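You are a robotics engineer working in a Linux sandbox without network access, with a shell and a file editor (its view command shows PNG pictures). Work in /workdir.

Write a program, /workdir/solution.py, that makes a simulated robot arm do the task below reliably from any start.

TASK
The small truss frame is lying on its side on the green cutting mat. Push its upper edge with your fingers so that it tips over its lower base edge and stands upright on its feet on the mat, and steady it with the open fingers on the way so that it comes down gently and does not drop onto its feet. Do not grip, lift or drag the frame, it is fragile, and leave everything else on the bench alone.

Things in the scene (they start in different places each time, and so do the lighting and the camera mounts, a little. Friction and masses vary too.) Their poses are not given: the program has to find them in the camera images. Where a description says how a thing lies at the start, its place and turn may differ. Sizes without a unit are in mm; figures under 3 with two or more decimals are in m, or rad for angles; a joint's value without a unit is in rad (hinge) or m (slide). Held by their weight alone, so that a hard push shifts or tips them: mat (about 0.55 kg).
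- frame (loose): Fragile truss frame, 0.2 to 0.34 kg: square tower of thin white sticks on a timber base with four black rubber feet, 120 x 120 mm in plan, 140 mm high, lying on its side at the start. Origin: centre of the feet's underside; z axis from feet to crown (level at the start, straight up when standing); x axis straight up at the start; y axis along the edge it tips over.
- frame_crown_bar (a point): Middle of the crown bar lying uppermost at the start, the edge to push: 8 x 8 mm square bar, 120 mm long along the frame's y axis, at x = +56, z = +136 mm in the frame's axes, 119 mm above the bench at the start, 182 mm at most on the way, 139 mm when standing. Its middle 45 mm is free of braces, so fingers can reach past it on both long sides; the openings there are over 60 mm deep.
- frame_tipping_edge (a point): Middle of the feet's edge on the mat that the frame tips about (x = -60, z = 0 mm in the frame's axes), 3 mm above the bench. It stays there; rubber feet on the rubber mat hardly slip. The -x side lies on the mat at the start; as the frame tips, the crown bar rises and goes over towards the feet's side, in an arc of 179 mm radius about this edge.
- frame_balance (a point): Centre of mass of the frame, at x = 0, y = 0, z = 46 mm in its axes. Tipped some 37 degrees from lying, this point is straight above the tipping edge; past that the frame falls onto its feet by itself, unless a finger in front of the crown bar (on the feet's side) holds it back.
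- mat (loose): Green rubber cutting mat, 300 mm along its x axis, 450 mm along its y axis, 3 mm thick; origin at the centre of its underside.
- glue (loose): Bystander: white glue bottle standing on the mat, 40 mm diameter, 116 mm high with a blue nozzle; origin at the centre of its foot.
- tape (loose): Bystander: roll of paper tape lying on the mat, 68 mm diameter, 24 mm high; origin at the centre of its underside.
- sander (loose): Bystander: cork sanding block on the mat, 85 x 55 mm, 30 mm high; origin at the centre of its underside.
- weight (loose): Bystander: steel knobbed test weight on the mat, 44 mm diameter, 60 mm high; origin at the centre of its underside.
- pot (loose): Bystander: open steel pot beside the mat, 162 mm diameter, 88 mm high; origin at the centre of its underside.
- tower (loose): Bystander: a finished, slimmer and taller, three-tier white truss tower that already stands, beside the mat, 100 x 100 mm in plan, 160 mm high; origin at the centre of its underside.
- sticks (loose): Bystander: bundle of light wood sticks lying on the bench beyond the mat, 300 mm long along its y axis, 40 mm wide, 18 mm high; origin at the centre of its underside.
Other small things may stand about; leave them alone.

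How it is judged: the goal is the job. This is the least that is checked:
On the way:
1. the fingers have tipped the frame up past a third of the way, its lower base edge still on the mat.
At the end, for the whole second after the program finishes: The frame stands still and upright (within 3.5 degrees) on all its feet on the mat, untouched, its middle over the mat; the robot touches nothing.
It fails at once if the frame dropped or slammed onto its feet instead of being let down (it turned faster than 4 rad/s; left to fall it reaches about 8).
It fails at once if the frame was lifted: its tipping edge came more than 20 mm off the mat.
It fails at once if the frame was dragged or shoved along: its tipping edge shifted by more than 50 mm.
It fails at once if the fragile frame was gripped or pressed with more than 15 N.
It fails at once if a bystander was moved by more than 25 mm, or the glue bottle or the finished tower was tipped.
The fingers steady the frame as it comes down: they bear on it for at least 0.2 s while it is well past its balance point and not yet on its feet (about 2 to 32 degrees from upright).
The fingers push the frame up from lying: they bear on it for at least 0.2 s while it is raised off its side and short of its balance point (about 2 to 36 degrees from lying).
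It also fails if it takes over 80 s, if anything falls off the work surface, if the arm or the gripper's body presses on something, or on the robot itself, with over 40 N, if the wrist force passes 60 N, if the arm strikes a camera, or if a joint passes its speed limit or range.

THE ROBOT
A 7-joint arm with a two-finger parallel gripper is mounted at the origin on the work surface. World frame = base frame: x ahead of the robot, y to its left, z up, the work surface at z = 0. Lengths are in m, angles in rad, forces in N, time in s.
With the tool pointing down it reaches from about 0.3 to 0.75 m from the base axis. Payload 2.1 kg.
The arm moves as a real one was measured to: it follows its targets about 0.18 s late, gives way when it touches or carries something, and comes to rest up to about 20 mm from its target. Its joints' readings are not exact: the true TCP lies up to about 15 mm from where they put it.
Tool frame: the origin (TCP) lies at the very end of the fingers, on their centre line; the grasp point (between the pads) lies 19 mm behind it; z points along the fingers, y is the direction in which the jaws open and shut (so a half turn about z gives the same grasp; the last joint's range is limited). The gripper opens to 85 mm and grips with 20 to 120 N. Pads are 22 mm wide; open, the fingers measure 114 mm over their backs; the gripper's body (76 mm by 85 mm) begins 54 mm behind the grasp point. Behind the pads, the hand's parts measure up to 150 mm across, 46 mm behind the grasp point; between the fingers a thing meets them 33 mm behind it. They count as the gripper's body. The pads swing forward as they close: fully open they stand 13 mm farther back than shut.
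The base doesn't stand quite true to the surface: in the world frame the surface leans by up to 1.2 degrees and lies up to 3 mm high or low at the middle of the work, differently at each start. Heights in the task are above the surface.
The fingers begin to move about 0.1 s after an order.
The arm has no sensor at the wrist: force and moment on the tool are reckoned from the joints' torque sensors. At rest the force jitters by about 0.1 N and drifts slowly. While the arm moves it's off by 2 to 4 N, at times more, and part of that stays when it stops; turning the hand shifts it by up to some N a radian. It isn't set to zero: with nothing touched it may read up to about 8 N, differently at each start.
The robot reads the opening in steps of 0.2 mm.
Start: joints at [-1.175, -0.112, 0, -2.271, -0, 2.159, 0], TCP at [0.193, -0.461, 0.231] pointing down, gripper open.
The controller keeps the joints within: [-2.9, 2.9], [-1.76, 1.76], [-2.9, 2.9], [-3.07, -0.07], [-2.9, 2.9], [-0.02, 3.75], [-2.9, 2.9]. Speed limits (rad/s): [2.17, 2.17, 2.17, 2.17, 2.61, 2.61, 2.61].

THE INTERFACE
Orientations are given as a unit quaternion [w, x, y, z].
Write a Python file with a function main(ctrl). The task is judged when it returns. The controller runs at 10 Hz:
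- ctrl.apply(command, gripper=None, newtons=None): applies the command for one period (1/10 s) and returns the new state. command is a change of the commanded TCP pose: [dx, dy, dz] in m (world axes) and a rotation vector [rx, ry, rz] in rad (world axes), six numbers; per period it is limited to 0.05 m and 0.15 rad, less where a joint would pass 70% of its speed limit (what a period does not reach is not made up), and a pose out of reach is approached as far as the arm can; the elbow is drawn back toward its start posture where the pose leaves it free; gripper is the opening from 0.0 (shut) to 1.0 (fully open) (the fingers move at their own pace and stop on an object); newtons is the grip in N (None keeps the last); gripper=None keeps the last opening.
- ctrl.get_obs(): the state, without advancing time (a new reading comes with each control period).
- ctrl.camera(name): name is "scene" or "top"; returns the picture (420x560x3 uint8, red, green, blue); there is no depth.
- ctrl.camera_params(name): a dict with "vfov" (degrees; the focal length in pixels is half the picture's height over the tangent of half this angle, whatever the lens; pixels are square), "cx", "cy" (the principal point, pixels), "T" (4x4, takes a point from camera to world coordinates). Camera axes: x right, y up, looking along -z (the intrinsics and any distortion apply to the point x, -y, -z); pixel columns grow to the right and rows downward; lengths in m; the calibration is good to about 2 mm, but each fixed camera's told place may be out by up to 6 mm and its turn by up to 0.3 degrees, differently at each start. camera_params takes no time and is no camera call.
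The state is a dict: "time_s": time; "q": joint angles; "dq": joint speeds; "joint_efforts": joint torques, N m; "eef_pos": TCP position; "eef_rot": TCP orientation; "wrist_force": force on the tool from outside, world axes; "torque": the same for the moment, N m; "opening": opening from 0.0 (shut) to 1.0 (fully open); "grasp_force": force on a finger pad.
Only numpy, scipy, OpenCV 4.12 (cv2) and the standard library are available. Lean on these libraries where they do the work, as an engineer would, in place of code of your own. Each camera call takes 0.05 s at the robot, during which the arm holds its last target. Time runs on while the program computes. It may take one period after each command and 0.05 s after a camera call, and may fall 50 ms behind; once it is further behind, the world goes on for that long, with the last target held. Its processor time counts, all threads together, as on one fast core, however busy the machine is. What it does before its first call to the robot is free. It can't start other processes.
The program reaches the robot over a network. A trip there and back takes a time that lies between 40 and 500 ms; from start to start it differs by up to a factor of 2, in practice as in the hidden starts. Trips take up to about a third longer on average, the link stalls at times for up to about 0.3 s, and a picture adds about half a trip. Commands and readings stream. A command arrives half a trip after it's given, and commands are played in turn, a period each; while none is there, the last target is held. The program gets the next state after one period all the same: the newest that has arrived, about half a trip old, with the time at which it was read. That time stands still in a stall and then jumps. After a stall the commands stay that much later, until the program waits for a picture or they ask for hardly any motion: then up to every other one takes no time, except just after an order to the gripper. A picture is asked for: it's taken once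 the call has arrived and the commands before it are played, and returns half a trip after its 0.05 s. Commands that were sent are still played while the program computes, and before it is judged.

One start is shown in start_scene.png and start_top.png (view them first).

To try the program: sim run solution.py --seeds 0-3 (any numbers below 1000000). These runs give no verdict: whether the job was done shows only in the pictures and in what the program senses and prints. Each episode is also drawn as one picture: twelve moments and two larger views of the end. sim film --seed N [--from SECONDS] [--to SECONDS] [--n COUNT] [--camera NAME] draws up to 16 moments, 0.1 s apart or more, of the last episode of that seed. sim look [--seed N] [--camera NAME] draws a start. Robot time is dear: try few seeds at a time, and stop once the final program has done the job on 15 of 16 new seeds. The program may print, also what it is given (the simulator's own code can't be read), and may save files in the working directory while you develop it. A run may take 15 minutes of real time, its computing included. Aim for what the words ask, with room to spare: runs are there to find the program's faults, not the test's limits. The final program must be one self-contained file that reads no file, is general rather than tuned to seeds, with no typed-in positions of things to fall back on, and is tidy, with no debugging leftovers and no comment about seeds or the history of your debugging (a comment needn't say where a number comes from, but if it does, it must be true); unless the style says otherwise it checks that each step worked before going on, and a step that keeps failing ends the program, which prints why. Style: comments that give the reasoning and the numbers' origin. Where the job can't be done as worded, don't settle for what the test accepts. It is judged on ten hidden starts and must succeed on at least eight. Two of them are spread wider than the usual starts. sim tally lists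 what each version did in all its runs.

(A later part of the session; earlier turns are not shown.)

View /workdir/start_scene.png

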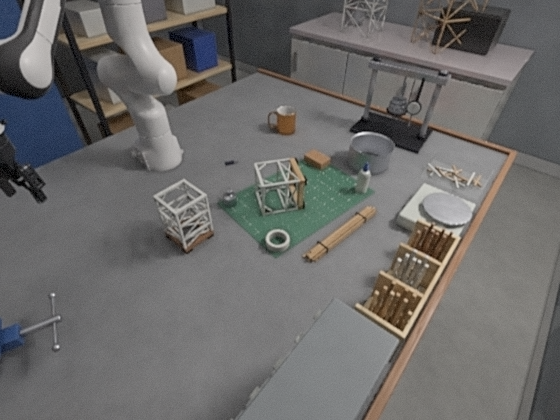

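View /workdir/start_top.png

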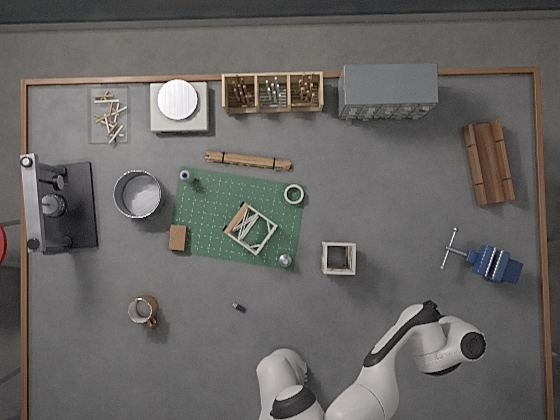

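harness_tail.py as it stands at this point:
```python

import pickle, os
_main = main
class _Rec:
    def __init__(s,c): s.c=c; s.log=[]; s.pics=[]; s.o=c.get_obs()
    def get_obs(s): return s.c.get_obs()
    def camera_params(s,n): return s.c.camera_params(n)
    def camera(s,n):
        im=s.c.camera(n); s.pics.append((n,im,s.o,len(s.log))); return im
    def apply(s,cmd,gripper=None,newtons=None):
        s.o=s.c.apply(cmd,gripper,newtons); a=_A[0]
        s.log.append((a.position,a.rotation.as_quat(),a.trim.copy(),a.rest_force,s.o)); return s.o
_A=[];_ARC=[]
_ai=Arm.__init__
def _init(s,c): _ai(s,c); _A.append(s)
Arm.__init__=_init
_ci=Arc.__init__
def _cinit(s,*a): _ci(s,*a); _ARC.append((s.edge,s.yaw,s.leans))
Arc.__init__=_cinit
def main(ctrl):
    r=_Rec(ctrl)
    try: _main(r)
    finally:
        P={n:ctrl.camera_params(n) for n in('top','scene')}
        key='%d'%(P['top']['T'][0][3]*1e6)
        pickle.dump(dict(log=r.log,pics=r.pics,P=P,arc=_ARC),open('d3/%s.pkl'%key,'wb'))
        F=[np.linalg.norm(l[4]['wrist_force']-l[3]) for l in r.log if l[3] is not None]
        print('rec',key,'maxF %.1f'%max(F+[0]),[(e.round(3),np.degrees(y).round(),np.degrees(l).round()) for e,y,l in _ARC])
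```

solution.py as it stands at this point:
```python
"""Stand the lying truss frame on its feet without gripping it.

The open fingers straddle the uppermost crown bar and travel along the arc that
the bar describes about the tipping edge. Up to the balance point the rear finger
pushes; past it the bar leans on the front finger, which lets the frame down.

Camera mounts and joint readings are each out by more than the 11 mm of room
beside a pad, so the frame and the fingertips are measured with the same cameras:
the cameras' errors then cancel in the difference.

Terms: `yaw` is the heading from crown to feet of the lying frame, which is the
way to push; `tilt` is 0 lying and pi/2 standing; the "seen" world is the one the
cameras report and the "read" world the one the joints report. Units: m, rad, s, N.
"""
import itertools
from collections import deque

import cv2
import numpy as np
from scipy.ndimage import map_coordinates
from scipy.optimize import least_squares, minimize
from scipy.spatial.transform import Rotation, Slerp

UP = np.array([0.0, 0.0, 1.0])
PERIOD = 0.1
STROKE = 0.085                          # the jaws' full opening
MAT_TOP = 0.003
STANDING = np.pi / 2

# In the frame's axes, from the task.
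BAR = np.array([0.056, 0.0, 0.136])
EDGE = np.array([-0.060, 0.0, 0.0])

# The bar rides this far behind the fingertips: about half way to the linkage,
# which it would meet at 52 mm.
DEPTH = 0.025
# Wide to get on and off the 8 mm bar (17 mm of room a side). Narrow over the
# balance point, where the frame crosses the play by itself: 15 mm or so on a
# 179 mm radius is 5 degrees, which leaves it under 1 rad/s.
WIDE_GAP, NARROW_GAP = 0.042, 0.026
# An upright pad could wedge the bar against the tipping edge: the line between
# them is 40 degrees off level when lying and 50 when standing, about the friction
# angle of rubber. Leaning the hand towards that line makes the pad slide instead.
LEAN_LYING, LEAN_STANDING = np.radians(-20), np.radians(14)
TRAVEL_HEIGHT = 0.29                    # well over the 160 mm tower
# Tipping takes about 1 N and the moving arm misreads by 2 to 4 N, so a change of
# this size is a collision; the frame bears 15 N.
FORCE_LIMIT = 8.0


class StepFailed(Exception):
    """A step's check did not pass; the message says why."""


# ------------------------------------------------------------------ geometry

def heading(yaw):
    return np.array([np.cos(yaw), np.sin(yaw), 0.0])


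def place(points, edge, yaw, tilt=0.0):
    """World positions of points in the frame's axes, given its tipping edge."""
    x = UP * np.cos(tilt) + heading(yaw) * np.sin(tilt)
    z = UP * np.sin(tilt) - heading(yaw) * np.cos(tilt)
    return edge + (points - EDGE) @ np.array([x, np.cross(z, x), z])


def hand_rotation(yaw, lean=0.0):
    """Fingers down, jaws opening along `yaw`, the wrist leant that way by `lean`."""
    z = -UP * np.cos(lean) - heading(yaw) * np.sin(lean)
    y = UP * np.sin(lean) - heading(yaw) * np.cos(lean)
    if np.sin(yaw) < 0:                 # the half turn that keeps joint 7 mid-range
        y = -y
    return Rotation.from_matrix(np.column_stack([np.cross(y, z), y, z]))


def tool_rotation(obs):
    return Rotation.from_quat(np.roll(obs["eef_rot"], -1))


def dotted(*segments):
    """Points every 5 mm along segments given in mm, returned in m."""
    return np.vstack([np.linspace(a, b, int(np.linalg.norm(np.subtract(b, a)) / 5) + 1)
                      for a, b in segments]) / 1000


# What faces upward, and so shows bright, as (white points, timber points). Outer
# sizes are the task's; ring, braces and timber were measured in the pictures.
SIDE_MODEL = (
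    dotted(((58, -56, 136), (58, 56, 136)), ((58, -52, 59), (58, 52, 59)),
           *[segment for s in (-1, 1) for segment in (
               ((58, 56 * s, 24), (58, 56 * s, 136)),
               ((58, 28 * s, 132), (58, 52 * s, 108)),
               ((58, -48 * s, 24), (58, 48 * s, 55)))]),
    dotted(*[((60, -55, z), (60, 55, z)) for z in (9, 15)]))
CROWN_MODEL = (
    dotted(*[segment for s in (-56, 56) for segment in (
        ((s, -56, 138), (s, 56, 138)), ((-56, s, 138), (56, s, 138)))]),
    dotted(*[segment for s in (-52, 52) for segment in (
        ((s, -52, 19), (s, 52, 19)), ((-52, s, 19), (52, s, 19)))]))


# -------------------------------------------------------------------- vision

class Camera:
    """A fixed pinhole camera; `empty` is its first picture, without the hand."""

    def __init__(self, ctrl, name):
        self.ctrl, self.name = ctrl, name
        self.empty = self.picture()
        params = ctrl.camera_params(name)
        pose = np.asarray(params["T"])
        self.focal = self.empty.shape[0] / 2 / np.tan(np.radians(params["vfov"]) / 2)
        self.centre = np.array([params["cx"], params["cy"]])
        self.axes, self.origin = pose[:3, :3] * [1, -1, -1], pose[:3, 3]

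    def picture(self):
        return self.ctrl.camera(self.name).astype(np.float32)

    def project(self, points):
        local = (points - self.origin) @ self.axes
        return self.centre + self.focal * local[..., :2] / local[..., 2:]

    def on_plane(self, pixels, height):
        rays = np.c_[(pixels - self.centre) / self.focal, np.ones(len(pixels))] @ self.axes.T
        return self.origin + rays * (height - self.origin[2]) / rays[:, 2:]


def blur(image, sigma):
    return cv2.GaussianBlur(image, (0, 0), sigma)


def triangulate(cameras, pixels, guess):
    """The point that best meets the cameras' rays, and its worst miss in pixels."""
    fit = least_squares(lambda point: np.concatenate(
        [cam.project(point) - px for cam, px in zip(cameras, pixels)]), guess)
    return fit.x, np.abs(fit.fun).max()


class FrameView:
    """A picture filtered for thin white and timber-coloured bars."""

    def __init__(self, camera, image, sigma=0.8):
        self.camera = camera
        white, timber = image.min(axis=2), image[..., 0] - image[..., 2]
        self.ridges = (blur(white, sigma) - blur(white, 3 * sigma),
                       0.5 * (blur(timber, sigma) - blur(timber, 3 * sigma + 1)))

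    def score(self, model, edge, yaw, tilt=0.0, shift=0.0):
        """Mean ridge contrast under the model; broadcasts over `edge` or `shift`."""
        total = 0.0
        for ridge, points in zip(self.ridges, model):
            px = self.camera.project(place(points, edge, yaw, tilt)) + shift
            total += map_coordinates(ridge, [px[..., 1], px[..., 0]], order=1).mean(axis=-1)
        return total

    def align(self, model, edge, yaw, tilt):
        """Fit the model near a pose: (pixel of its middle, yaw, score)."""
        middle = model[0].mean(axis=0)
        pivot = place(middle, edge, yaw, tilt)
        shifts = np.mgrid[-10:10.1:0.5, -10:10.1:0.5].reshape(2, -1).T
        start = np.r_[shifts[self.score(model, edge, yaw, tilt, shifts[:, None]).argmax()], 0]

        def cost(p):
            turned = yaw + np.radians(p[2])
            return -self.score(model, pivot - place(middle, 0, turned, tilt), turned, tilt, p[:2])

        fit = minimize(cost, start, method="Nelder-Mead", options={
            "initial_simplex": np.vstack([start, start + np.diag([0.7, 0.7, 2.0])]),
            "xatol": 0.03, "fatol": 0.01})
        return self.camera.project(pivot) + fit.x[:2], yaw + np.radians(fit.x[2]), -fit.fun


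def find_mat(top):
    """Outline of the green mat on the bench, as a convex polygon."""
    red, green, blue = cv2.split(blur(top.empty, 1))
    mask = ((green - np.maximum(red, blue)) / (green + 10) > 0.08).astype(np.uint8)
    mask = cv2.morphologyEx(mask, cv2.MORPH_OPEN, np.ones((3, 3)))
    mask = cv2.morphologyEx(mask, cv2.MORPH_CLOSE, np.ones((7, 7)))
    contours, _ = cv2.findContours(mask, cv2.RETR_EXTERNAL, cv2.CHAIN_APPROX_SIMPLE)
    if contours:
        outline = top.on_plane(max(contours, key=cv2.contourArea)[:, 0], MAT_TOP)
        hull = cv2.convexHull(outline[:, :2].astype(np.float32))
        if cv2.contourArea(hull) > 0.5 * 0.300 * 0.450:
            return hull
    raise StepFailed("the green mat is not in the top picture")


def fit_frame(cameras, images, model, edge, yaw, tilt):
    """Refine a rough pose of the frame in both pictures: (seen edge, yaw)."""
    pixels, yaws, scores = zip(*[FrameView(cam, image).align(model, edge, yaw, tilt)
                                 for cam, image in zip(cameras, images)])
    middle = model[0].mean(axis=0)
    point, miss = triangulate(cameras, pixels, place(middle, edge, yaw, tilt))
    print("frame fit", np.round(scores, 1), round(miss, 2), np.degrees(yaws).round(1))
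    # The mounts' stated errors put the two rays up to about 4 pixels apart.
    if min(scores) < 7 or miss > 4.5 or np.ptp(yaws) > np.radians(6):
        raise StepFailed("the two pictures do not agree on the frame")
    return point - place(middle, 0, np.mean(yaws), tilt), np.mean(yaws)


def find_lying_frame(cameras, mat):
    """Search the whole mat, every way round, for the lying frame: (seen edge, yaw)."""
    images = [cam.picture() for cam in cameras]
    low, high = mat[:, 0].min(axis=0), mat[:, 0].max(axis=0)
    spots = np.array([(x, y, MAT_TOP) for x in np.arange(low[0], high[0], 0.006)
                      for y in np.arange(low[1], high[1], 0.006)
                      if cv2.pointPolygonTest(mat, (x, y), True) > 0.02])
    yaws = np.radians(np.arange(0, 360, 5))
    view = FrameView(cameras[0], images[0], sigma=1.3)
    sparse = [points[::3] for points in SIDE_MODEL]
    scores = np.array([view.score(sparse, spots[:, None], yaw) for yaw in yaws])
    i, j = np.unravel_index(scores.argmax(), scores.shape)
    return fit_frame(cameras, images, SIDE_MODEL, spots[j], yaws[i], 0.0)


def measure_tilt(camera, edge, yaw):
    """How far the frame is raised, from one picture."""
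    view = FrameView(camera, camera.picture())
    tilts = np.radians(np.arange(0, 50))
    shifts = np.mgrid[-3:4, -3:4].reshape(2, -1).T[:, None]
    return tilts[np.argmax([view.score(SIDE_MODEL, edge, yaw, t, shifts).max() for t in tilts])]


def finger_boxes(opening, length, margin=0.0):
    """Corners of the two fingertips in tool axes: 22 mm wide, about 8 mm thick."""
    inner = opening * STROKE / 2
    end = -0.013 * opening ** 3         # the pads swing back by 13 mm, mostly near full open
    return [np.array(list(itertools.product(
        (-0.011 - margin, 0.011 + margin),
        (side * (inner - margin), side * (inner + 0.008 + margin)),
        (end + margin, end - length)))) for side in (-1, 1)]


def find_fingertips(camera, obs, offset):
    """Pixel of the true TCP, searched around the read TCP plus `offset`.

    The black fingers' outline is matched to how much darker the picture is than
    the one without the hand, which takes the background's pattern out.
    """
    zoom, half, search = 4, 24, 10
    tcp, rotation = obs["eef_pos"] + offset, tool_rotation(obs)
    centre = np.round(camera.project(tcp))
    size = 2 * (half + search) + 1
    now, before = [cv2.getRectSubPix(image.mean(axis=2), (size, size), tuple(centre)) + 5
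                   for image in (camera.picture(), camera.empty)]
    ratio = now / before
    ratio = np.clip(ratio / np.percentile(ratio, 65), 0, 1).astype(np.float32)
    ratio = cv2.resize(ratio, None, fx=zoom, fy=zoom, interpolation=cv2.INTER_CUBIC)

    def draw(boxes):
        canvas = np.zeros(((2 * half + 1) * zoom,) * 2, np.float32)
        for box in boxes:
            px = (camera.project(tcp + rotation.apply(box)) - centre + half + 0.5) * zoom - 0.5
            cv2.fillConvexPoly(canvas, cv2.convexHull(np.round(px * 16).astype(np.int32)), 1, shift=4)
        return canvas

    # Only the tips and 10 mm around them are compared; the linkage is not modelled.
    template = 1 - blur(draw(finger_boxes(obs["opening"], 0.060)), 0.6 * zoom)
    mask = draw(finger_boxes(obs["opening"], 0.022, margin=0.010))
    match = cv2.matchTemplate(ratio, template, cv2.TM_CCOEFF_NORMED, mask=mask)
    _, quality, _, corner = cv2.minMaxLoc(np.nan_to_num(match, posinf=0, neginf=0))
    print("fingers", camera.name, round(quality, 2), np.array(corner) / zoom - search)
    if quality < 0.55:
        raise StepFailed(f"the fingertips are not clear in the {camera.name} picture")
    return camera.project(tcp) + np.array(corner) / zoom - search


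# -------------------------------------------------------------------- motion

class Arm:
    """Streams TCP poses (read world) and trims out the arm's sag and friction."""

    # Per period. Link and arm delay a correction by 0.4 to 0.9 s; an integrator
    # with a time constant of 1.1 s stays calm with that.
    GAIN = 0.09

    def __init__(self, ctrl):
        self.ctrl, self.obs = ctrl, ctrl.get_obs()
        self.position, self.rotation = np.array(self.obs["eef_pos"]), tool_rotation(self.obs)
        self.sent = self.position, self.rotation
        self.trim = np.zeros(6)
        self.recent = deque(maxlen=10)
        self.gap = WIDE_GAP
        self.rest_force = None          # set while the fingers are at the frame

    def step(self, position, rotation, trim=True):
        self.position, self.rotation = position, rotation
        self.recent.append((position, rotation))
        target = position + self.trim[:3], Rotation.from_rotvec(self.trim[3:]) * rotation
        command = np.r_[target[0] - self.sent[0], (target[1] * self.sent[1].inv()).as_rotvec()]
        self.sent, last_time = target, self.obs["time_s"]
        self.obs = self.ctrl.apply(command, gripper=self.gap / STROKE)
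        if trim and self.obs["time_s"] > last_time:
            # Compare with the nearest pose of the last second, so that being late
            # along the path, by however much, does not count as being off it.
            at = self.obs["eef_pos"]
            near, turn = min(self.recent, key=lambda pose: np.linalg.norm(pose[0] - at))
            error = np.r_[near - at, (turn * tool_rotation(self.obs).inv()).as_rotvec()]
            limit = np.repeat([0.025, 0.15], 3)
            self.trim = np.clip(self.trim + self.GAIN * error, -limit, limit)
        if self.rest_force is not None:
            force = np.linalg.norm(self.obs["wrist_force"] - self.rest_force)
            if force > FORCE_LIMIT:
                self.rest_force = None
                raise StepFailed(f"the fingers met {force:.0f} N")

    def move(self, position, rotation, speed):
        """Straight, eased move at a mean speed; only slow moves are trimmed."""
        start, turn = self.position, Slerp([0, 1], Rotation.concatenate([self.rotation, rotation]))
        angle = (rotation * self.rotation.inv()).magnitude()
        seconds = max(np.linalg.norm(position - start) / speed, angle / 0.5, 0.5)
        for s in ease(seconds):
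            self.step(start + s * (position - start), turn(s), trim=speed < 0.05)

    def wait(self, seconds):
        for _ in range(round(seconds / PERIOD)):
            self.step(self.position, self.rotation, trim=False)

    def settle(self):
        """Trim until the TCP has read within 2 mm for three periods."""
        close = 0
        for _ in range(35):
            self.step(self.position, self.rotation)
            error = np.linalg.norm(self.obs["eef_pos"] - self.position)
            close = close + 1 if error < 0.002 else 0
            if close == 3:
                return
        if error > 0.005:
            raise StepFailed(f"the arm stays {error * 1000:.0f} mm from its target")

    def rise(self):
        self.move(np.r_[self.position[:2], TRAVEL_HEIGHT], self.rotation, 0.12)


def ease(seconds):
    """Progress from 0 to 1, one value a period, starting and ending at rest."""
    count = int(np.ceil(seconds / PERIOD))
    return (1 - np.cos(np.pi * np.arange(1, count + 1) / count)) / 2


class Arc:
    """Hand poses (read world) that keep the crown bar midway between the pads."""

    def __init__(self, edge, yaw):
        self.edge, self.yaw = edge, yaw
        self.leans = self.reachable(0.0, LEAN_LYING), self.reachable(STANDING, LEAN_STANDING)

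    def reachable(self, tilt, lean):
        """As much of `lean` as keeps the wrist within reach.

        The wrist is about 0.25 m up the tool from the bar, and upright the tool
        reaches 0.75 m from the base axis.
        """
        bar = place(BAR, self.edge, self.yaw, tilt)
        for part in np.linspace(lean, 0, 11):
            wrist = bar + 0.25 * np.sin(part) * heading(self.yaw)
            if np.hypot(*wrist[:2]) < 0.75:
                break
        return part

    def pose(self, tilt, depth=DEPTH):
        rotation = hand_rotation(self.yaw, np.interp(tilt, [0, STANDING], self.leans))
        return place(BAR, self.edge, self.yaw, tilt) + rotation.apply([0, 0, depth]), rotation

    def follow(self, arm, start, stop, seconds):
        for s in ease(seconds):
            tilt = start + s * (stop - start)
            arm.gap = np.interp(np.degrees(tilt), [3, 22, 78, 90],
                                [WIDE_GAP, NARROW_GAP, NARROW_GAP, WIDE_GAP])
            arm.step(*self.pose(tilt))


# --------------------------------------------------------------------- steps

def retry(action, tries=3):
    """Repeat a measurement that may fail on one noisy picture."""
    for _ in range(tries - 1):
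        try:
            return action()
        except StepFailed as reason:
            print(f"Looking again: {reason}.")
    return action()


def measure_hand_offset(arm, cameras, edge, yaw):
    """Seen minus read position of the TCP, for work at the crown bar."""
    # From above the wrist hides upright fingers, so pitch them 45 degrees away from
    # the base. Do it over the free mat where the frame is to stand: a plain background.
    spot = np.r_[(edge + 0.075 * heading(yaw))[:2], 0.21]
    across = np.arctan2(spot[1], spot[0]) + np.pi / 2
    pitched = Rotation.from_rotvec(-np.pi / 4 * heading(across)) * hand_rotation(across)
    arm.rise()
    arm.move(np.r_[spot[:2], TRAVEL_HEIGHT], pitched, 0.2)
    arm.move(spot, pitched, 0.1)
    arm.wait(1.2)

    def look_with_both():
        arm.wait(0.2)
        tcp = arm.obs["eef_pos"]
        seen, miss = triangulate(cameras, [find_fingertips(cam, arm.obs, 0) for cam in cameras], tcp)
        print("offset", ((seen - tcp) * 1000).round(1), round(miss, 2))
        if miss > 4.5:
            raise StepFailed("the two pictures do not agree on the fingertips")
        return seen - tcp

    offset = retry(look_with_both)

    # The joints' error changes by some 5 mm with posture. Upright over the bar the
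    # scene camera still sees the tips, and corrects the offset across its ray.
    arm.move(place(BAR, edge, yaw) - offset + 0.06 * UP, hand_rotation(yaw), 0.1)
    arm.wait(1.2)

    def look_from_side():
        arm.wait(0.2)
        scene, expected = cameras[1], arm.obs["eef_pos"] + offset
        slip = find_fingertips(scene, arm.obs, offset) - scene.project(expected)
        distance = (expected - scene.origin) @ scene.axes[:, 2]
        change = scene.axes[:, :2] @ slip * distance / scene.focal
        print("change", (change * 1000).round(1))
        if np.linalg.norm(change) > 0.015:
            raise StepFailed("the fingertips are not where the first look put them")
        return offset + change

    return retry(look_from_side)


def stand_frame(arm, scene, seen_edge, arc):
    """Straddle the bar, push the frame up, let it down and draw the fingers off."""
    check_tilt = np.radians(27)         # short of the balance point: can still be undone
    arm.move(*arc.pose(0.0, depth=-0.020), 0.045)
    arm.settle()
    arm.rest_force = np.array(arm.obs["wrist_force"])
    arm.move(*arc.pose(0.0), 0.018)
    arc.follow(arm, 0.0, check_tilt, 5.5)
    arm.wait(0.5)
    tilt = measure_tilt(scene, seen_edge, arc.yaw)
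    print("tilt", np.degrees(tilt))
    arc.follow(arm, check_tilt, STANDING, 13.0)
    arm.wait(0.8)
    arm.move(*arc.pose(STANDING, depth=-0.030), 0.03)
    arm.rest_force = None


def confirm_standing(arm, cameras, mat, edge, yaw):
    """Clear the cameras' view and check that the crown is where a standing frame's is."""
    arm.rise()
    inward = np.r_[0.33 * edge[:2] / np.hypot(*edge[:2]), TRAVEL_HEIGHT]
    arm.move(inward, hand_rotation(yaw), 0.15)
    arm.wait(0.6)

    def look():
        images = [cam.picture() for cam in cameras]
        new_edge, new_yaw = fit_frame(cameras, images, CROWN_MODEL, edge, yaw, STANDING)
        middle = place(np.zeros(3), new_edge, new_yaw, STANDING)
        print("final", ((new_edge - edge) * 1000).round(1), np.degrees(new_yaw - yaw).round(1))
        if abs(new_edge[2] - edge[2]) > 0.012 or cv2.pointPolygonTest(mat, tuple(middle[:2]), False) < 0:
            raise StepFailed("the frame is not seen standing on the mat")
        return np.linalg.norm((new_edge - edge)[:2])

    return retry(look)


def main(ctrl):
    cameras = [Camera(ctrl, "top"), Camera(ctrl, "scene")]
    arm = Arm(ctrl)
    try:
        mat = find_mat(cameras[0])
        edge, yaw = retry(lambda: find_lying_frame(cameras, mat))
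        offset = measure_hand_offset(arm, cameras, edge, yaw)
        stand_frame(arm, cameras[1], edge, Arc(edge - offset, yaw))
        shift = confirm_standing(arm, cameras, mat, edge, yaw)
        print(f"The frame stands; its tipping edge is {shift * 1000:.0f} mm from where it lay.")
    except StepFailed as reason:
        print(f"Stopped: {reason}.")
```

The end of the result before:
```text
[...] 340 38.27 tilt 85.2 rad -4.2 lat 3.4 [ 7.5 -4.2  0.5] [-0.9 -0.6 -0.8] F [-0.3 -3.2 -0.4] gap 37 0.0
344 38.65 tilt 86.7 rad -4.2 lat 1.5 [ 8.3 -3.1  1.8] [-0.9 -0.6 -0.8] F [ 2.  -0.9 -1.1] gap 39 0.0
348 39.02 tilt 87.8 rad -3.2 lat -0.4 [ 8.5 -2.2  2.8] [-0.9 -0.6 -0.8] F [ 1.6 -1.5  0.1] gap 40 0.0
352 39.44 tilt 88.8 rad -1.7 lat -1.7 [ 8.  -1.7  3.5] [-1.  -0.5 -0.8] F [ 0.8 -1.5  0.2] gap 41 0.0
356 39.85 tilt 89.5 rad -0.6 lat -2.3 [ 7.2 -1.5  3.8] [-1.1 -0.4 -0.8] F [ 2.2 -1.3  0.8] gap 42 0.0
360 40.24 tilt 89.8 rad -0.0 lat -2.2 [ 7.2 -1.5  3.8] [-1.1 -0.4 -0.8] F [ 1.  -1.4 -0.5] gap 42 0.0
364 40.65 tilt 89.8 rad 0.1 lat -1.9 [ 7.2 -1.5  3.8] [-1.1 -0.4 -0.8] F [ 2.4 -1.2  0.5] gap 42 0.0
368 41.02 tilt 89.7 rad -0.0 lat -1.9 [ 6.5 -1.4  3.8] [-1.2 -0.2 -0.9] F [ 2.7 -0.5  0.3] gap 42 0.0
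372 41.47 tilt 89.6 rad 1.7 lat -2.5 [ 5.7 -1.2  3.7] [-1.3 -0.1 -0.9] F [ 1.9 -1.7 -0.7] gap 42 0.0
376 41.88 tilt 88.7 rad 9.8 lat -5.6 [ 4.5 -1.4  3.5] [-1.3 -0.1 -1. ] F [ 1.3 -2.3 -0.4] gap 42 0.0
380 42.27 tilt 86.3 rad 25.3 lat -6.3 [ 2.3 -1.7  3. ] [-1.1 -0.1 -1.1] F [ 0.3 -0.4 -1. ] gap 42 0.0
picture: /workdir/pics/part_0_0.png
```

```bash
cd /workdir; cat > a3.py <<'E'
import sys,pickle,glob,numpy as np
import solution as S
from solution import *
class C:
    def __init__(s,d,n): s.d=d; s.q=[p for p in d['pics'] if p[0]==n]; s.i=0
    def camera(s,n): return s.q[s.i][1]
    def camera_params(s,n): return s.d['P'][n]
rows=[]
fs=sorted(glob.glob('d3/*.pkl')) if len(sys.argv)<2 else ['d3/%s.pkl'%k for k in sys.argv[1:]]
for f in fs:
    d=pickle.load(open(f,'rb')); t=[]
    for n,k in(('top',0),('scene',0),('scene',1)):
        c=C(d,n); cam=Camera(c,n)
        idx=[i for i,p in enumerate(c.q) if p[3]>0]; c.i=idx[k]; _,im,o,_=c.q[c.i]
        try: px=find_fingertips(cam,o,0)
        except StepFailed as e: print(e); px=cam.project(o['eef_pos'])
        ce=np.round(px); H=20; Z=8
        vis=cv2.resize(cv2.getRectSubPix(im,(2*H+1,2*H+1),tuple(ce)),None,fx=Z,fy=Z,interpolation=cv2.INTER_CUBIC)
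        vis=(255*(vis/255.)**.7).astype(np.uint8); raw=vis.copy()
        for b in finger_boxes(o['opening'],.0375):
            cv2.polylines(vis,[cv2.convexHull(((cam.project(o['eef_pos']+tool_rotation(o).apply(b))+px-cam.project(o['eef_pos'])-ce+H+.5)*Z).astype(np.int32))],True,(255,0,0),1)
        t+=[vis]
    rows.append(np.hstack(t))
if len(rows)%2: rows.append(rows[0]*0)
cv2.imwrite('z.png',np.vstack([np.hstack(rows[i:i+2]) for i in range(0,len(rows),2)])[...,::-1])
E
python3 a3.py
```

View /workdir/z.png

```text
fingers top 0.58 [0.25 0.75]
fingers scene 0.94 [-2.75 -1.  ]
fingers scene 0.81 [-0.5  -2.25]
fingers top 0.63 [-2.25  4.5 ]
fingers scene 0.92 [-2.75  2.5 ]
fingers scene 0.85 [0.  1.5]
```

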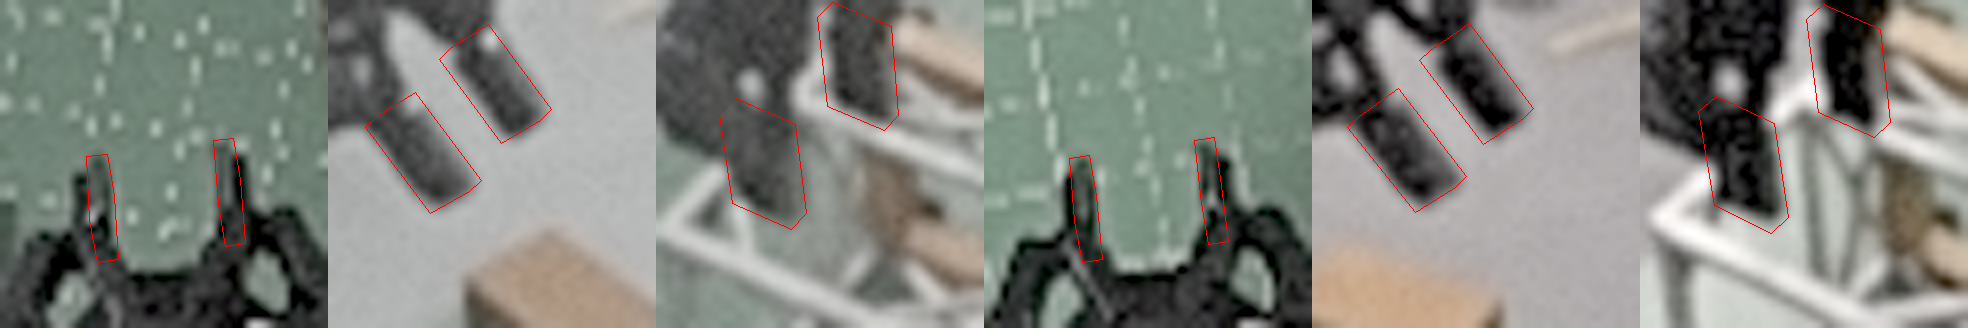

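```bash
cd /workdir; python3 - <<'E'
s=open('solution.py').read()
def cut(a,b,new):
    global s
    i=s.index(a); j=s.index(b,i) if b else len(s); s=s[:i]+new+s[j:]
cut('def measure_tilt','def finger_boxes','')
cut('# Tipping takes about 1 N','\n\nclass StepFailed','''# Tipping takes about 1 N and the moving arm misreads by 2 to 4 N, at times more,
# so a lasting change of this size is a collision; the frame bears 15 N.
FORCE_LIMIT = 8.5
# The pad reading is 0 in the air and 0.1 to 0.4 N with the frame's weight on one
# pad. Well above that, the bar is being wedged or the frame shoved.
PAD_TOUCH, PAD_WEDGED, PAD_LIMIT = 0.02, 1.5, 5.0
''')
s=s.replace('''STANDING = np.pi / 2
''','''BALANCE, STANDING = np.radians(37), np.pi / 2
''')
cut("        self.rest_force = None          #","\n    def step",'''        self.forces = deque([self.obs["wrist_force"]], maxlen=3)
''')
cut("        if self.rest_force is not None:","    def wait",'''        self.forces.append(self.obs["wrist_force"])

    def force(self):
        return np.mean(self.forces, axis=0)

    def move(self, position, rotation, speed, guard=None):
        """Straight, eased move at a mean speed; only slow moves are trimmed."""
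        start, turn = self.position, Slerp([0, 1], Rotation.concatenate([self.rotation, rotation]))
        angle = (rotation * self.rotation.inv()).magnitude()
        seconds = max(np.linalg.norm(position - start) / speed, angle / 0.5, 0.5)
        for s in ease(seconds):
            self.step(start + s * (position - start), turn(s), trim=speed < 0.05)
            if guard:
                guard()

''')
cut("class Arc:","# ----------------------------------------------------------------"+"----- steps",'''class Tipper:
    """Moves the hand so that the crown bar stays midway between the pads."""

    def __init__(self, arm, edge, yaw):
        self.arm, self.edge, self.yaw = arm, edge, yaw      # edge in the read world
        self.leans = self.reachable(0.0, LEAN_LYING), self.reachable(STANDING, LEAN_STANDING)
        self.tilt, self.depth, self.rest_force = 0.0, DEPTH, None

    def reachable(self, tilt, lean):
        """As much of `lean` as keeps the wrist, 0.25 m up the tool, within reach."""
        bar = place(BAR, self.edge, self.yaw, tilt)
        for part in np.linspace(lean, 0, 11):
            wrist = bar + 0.25 * np.sin(part) * heading(self.yaw)
            if np.hypot(*wrist[:2]) < WRIST_REACH:
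                break
        return part

    def pose(self, depth):
        rotation = hand_rotation(self.yaw, np.interp(self.tilt, [0, STANDING], self.leans))
        return place(BAR, self.edge, self.yaw, self.tilt) + rotation.apply([0, 0, depth]), rotation

    def guard(self):
        force = np.linalg.norm(self.arm.force() - self.rest_force)
        if force > FORCE_LIMIT or self.arm.obs["grasp_force"] > PAD_LIMIT:
            raise StepFailed(f"the fingers met too much force at {np.degrees(self.tilt):.0f} degrees")

    def sweep(self, stop, seconds):
        """Follow the arc to tilt `stop`, yielding the pad reading every period."""
        start = self.tilt
        for s in ease(seconds):
            self.tilt = start + s * (stop - start)
            # The gap changes gradually: opening at the gripper's own pace would drop the frame.
            self.arm.gap = np.interp(np.degrees(self.tilt), [3, 22, 78, 90],
                                     [WIDE_GAP, NARROW_GAP, NARROW_GAP, WIDE_GAP])
            self.arm.step(*self.pose(self.depth))
            pad = self.arm.obs["grasp_force"]
            if pad > PAD_WEDGED:        # drawing the fingers outward undoes a wedge
                self.depth = max(self.depth - 0.001, MIN_DEPTH)
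            yield pad

    def straddle(self):
        """Bring a finger down on either side of the bar, touching nothing."""
        self.arm.move(*self.pose(0.020 - 2 * 0.020), 0.049)
        self.arm.settle()
        self.rest_force = self.arm.force()
        self.arm.move(*self.pose(DEPTH), 0.018, self.guard)

    def tip(self):
        """Push the frame up and let it down; returns whether a finger bore it down."""
        pushing, steadying = [], []
        for pad in self.sweep(STANDING, 16.0):
            self.guard()
            degrees = np.degrees(self.tilt)
            if 14 < degrees < 29:
                pushing.append(pad > PAD_TOUCH)
            elif degrees >= 29 and np.mean(pushing) < 0.5:
                # Still short of the balance point, so the frame can be laid back.
                raise StepFailed("the rear finger does not feel the frame's weight")
            elif 58 < degrees < 82:
                steadying.append(pad > PAD_TOUCH)
        return np.mean(steadying) > 0.5

    def leave(self):
        """Set the frame down on the side it leans to, if need be, and draw the fingers off."""
        rest = STANDING if self.tilt > BALANCE else 0.0
        if abs(rest - self.tilt) > 1e-3:
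            for _ in self.sweep(rest, 1.0 + 6.0 * abs(rest - self.tilt)):
                pass
        self.arm.wait(0.6)
        self.arm.move(*self.pose(-0.030), 0.03)


'''.replace("0.020 - 2 * 0.020","-0.020"))
s=s.replace('''DEPTH = 0.025
''','''DEPTH, MIN_DEPTH = 0.025, 0.015
''').replace('''TRAVEL_HEIGHT = 0.29 ''','''WRIST_REACH = 0.77                      # about the stated reach with the tool upright
TRAVEL_HEIGHT = 0.29 ''')
s=s.replace("0.06 * UP, hand","0.11 * UP, hand")
s=s.replace('''def measure_hand_offset(arm, cameras, edge, yaw):
    """Seen minus read position of the TCP, for work at the crown bar."""''','''def measure_hand_offset(arm, cameras, edge, yaw):
    """Seen minus read position of the TCP, from both cameras."""''')
cut("    offset = retry(look_with_both)","    arm.move(place(BAR",'''    return retry(look_with_both)


def refine_hand_offset(arm, scene, edge, yaw, offset):
    """Correct the offset, across the scene camera's ray, with the hand over the bar.

    It was seen to change by some 5 mm between the pitched and the upright hand.
    """
''')
s=s.replace('scene, expected = cameras[1], arm.obs["eef_pos"] + offset','expected = arm.obs["eef_pos"] + offset')
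cut("def stand_frame","    def look():",'''def clear_view(arm, edge, yaw):
    """Draw the hand up and in towards the base, where it hides the frame from neither camera."""
    arm.rise()
    arm.move(np.r_[0.33 * edge[:2] / np.hypot(*edge[:2]), TRAVEL_HEIGHT], hand_rotation(yaw), 0.15)
    arm.wait(0.6)


def stand_frame(arm, cameras, mat):
    """Tip the frame onto its feet: (seen edge, yaw, whether it was felt coming down)."""
    edge, yaw = retry(lambda: find_lying_frame(cameras, mat))
    rough = measure_hand_offset(arm, cameras, edge, yaw)
    while True:
        tipper = Tipper(arm, edge - refine_hand_offset(arm, cameras[1], edge, yaw, rough), yaw)
        try:
            tipper.straddle()
            return edge, yaw, tipper.tip()
        except StepFailed as reason:
            if tipper.tilt > BALANCE or arm.obs["time_s"] > LAST_RETRY:
                raise
            print(f"Starting over: {reason}.")
        finally:
            tipper.leave()
            clear_view(arm, edge, yaw)
        edge, yaw = retry(lambda: find_lying_frame(cameras, mat))


def confirm_standing(cameras, mat, edge, yaw):
    """Check that the crown is where a standing frame's is; returns how far the edge moved."""
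''')
s=s.replace('''# Tipping takes about 1 N''','''LAST_RETRY = 30.0                       # backing off and a new try take up to 50 of the 80 s
# Tipping takes about 1 N''')
cut("        edge, yaw = retry(lambda: find_lying_frame(cameras, mat))\n        offset","    except StepFailed as reason:\n        print(f\"Stopped",'''        edge, yaw, steadied = stand_frame(arm, cameras, mat)
        shift = confirm_standing(cameras, mat, edge, yaw)
        if not steadied:
            raise StepFailed("the frame stands, but was not felt on the front finger on its way down")
        print(f"The frame stands; its tipping edge is {shift * 1000:.0f} mm from where it lay.")
''')
s=s.replace("quality < 0.55","quality < 0.45")
open('solution.py','w').write(s)
h=open('harness_tail.py').read()
h=h.replace('Arc.','Tipper.').replace('_ARC.append((s.edge,s.yaw,s.leans))','_ARC.append((s.edge,s.yaw,s.leans)); _T.append(s)').replace('_A=[];','_A=[];_T=[];').replace('a.rest_force','(_T[-1].rest_force if _T and a.position[2]<.21 else None)')
h=h.replace("'maxF %.1f'%max(F+[0]),","'maxF %.1f'%max(F+[0]),'maxpad %.2f'%max(l[4]['grasp_force'] for l in r.log),")
open('harness_tail.py','w').write(h)
E
cat solution.py harness_tail.py > dev.py; sim run dev.py --seeds 2-7
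```

```text
seed 2: ran (46.2 s, 1.09 s of it while the program computed)
  peaks (forces smoothed over 0.04 s; joint_speed as a share of its limit): {'wrist_N': 1.98, 'joint_speed': 0.7}
  printed:
    frame fit [42.2 29.3] 0.52 [45.  45.3]
    fingers top 0.59 [ 0.5 -0.5]
    fingers scene 0.8 [-3.   1.5]
    offset [-2.3 -4.3 -3.2] 1.34
    fingers scene 0.8 [ 1.25 -2.5 ]
    change [-0.1  5.6  4.7]
    frame fit [50.  42.6] 0.77 [45.1 45.5]
    final [1.4 0.  2.7] 0.2
    The frame stands; its tipping edge is 1 mm from where it lay.
    rec 446689 maxF 5.9 maxpad 0.68 [(array([0.592, 0.04 , 0.008]), np.float64(45.0), array([-20.,  14.]))]
seed 3: ran (44.24 s, 1.0 s of it while the program computed)
  peaks (forces smoothed over 0.04 s; joint_speed as a share of its limit): {'wrist_N': 1.61, 'joint_speed': 0.58}
  printed:
    frame fit [34.8 27.6] 0.4 [63.8 64.9]
    fingers top 0.51 [2. 1.]
    fingers scene 0.75 [-3.25  2.5 ]
    offset [-3.4 -7.4 -4.9] 0.3
    fingers scene 0.78 [ 5.75 -2.  ]
    change [ 8.2 10.2  3.4]
    frame fit [48.4 37.3] 0.48 [64.5 65.4]
    final [0.5 0.7 1.9] 0.6
    The frame stands; its tipping edge is 1 mm from where it lay.
    rec 428797 maxF 4.0 maxpad 0.61 [(array([ 0.589, -0.131,  0.005]), np.float64(64.0), array([-20.,  14.]))]
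seed 4: ran (43.79 s, 1.0 s of it while the program computed)
  peaks (forces smoothed over 0.04 s; joint_speed as a share of its limit): {'wrist_N': 2.16, 'joint_speed': 0.65}
  printed:
    frame fit [23.9 14.4] 0.87 [54.3 54.1]
    fingers top 0.5 [-2.    3.25]
    fingers scene 0.92 [-3.75 -0.75]
    offset [-12.4   4.2  -6. ] 0.8
    fingers scene 0.51 [ 3.  -1.5]
    change [4.1 6.2 2.4]
    frame fit [34.1 25.2] 0.67 [54. 54.]
    final [ 1.1  2.3 -1.2] -0.2
    The frame stands; its tipping edge is 3 mm from where it lay.
    rec 467872 maxF 4.5 maxpad 0.88 [(array([ 0.591, -0.079,  0.013]), np.float64(54.0), array([-20.,  14.]))]
seed 5: ran (42.11 s, 1.0 s of it while the program computed)
  peaks (forces smoothed over 0.04 s; joint_speed as a share of its limit): {'wrist_N': 2.17, 'joint_speed': 0.49}
  printed:
    frame fit [37.9 25.6] 0.41 [48.1 48.8]
    fingers top 0.61 [0.25 2.25]
    fingers scene 0.92 [-3.   1.5]
    offset [-7.8 -1.5 -7.7] 0.37
    fingers scene 0.66 [ 2.75 -1.25]
    change [4.3 5.9 2.5]
    frame fit [50.8 33.3] 0.3 [48.7 49.3]
    final [2.  1.1 2.3] 0.5
    The frame stands; its tipping edge is 2 mm from where it lay.
    rec 454812 maxF 6.0 maxpad 1.24 [(array([ 0.512, -0.065,  0.003]), np.float64(48.0), array([-20.,  14.]))]
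seed 6: ran (42.51 s, 0.92 s of it while the program computed)
  peaks (forces smoothed over 0.04 s; joint_speed as a share of its limit): {'wrist_N': 2.37, 'joint_speed': 0.56}
  printed:
    frame fit [30.2 21.2] 0.43 [74.1 73.3]
    fingers top 0.47 [2.25 6.  ]
    fingers scene 0.93 [-2.    0.75]
    offset [-13.   -2.5  -6.8] 2.14
    fingers scene 0.87 [ 5.  -1.5]
    change [8.9 9.8 2.8]
    frame fit [34.4 20.5] 0.51 [73.2 73.6]
    final [1.3 1.2 1.9] -0.3
    The frame stands; its tipping edge is 2 mm from where it lay.
    rec 508730 maxF 4.9 maxpad 1.00 [(array([0.524, 0.027, 0.014]), np.float64(74.0), array([-20.,  14.]))]
seed 7: ran (43.69 s, 0.82 s of it while the program computed)
  peaks (forces smoothed over 0.04 s; joint_speed as a share of its limit): {'wrist_N': 1.68, 'joint_speed': 0.67}
  printed:
    frame fit [39. 29.] 0.28 [109.8 109.5]
    fingers top 0.51 [2.25 0.25]
    fingers scene 0.78 [-2.75  1.  ]
    offset [-2.3 -8.3  0.2] 0.59
    fingers scene 0.83 [ 1.75 -3.  ]
    change [0.8 6.4 5.4]
    frame fit [46.  30.7] 0.03 [109.7 109.4]
    final [-0.1  1.2  2. ] -0.1
    The frame stands; its tipping edge is 1 mm from where it lay.
    rec 423274 maxF 3.4 maxpad 0.72 [(array([0.587, 0.088, 0.008]), np.float64(110.0), array([-20.,  14.]))]
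seed 2 drawn, picture: /workdir/pics/film_21_2.png
seed 3 drawn, picture: /workdir/pics/film_21_3.png
seed 4 drawn, picture: /workdir/pics/film_21_4.png
seed 5 drawn, picture: /workdir/pics/film_21_5.png
seed 6 drawn, picture: /workdir/pics/film_21_6.png
seed 7 drawn, picture: /workdir/pics/film_21_7.png
6 run
```

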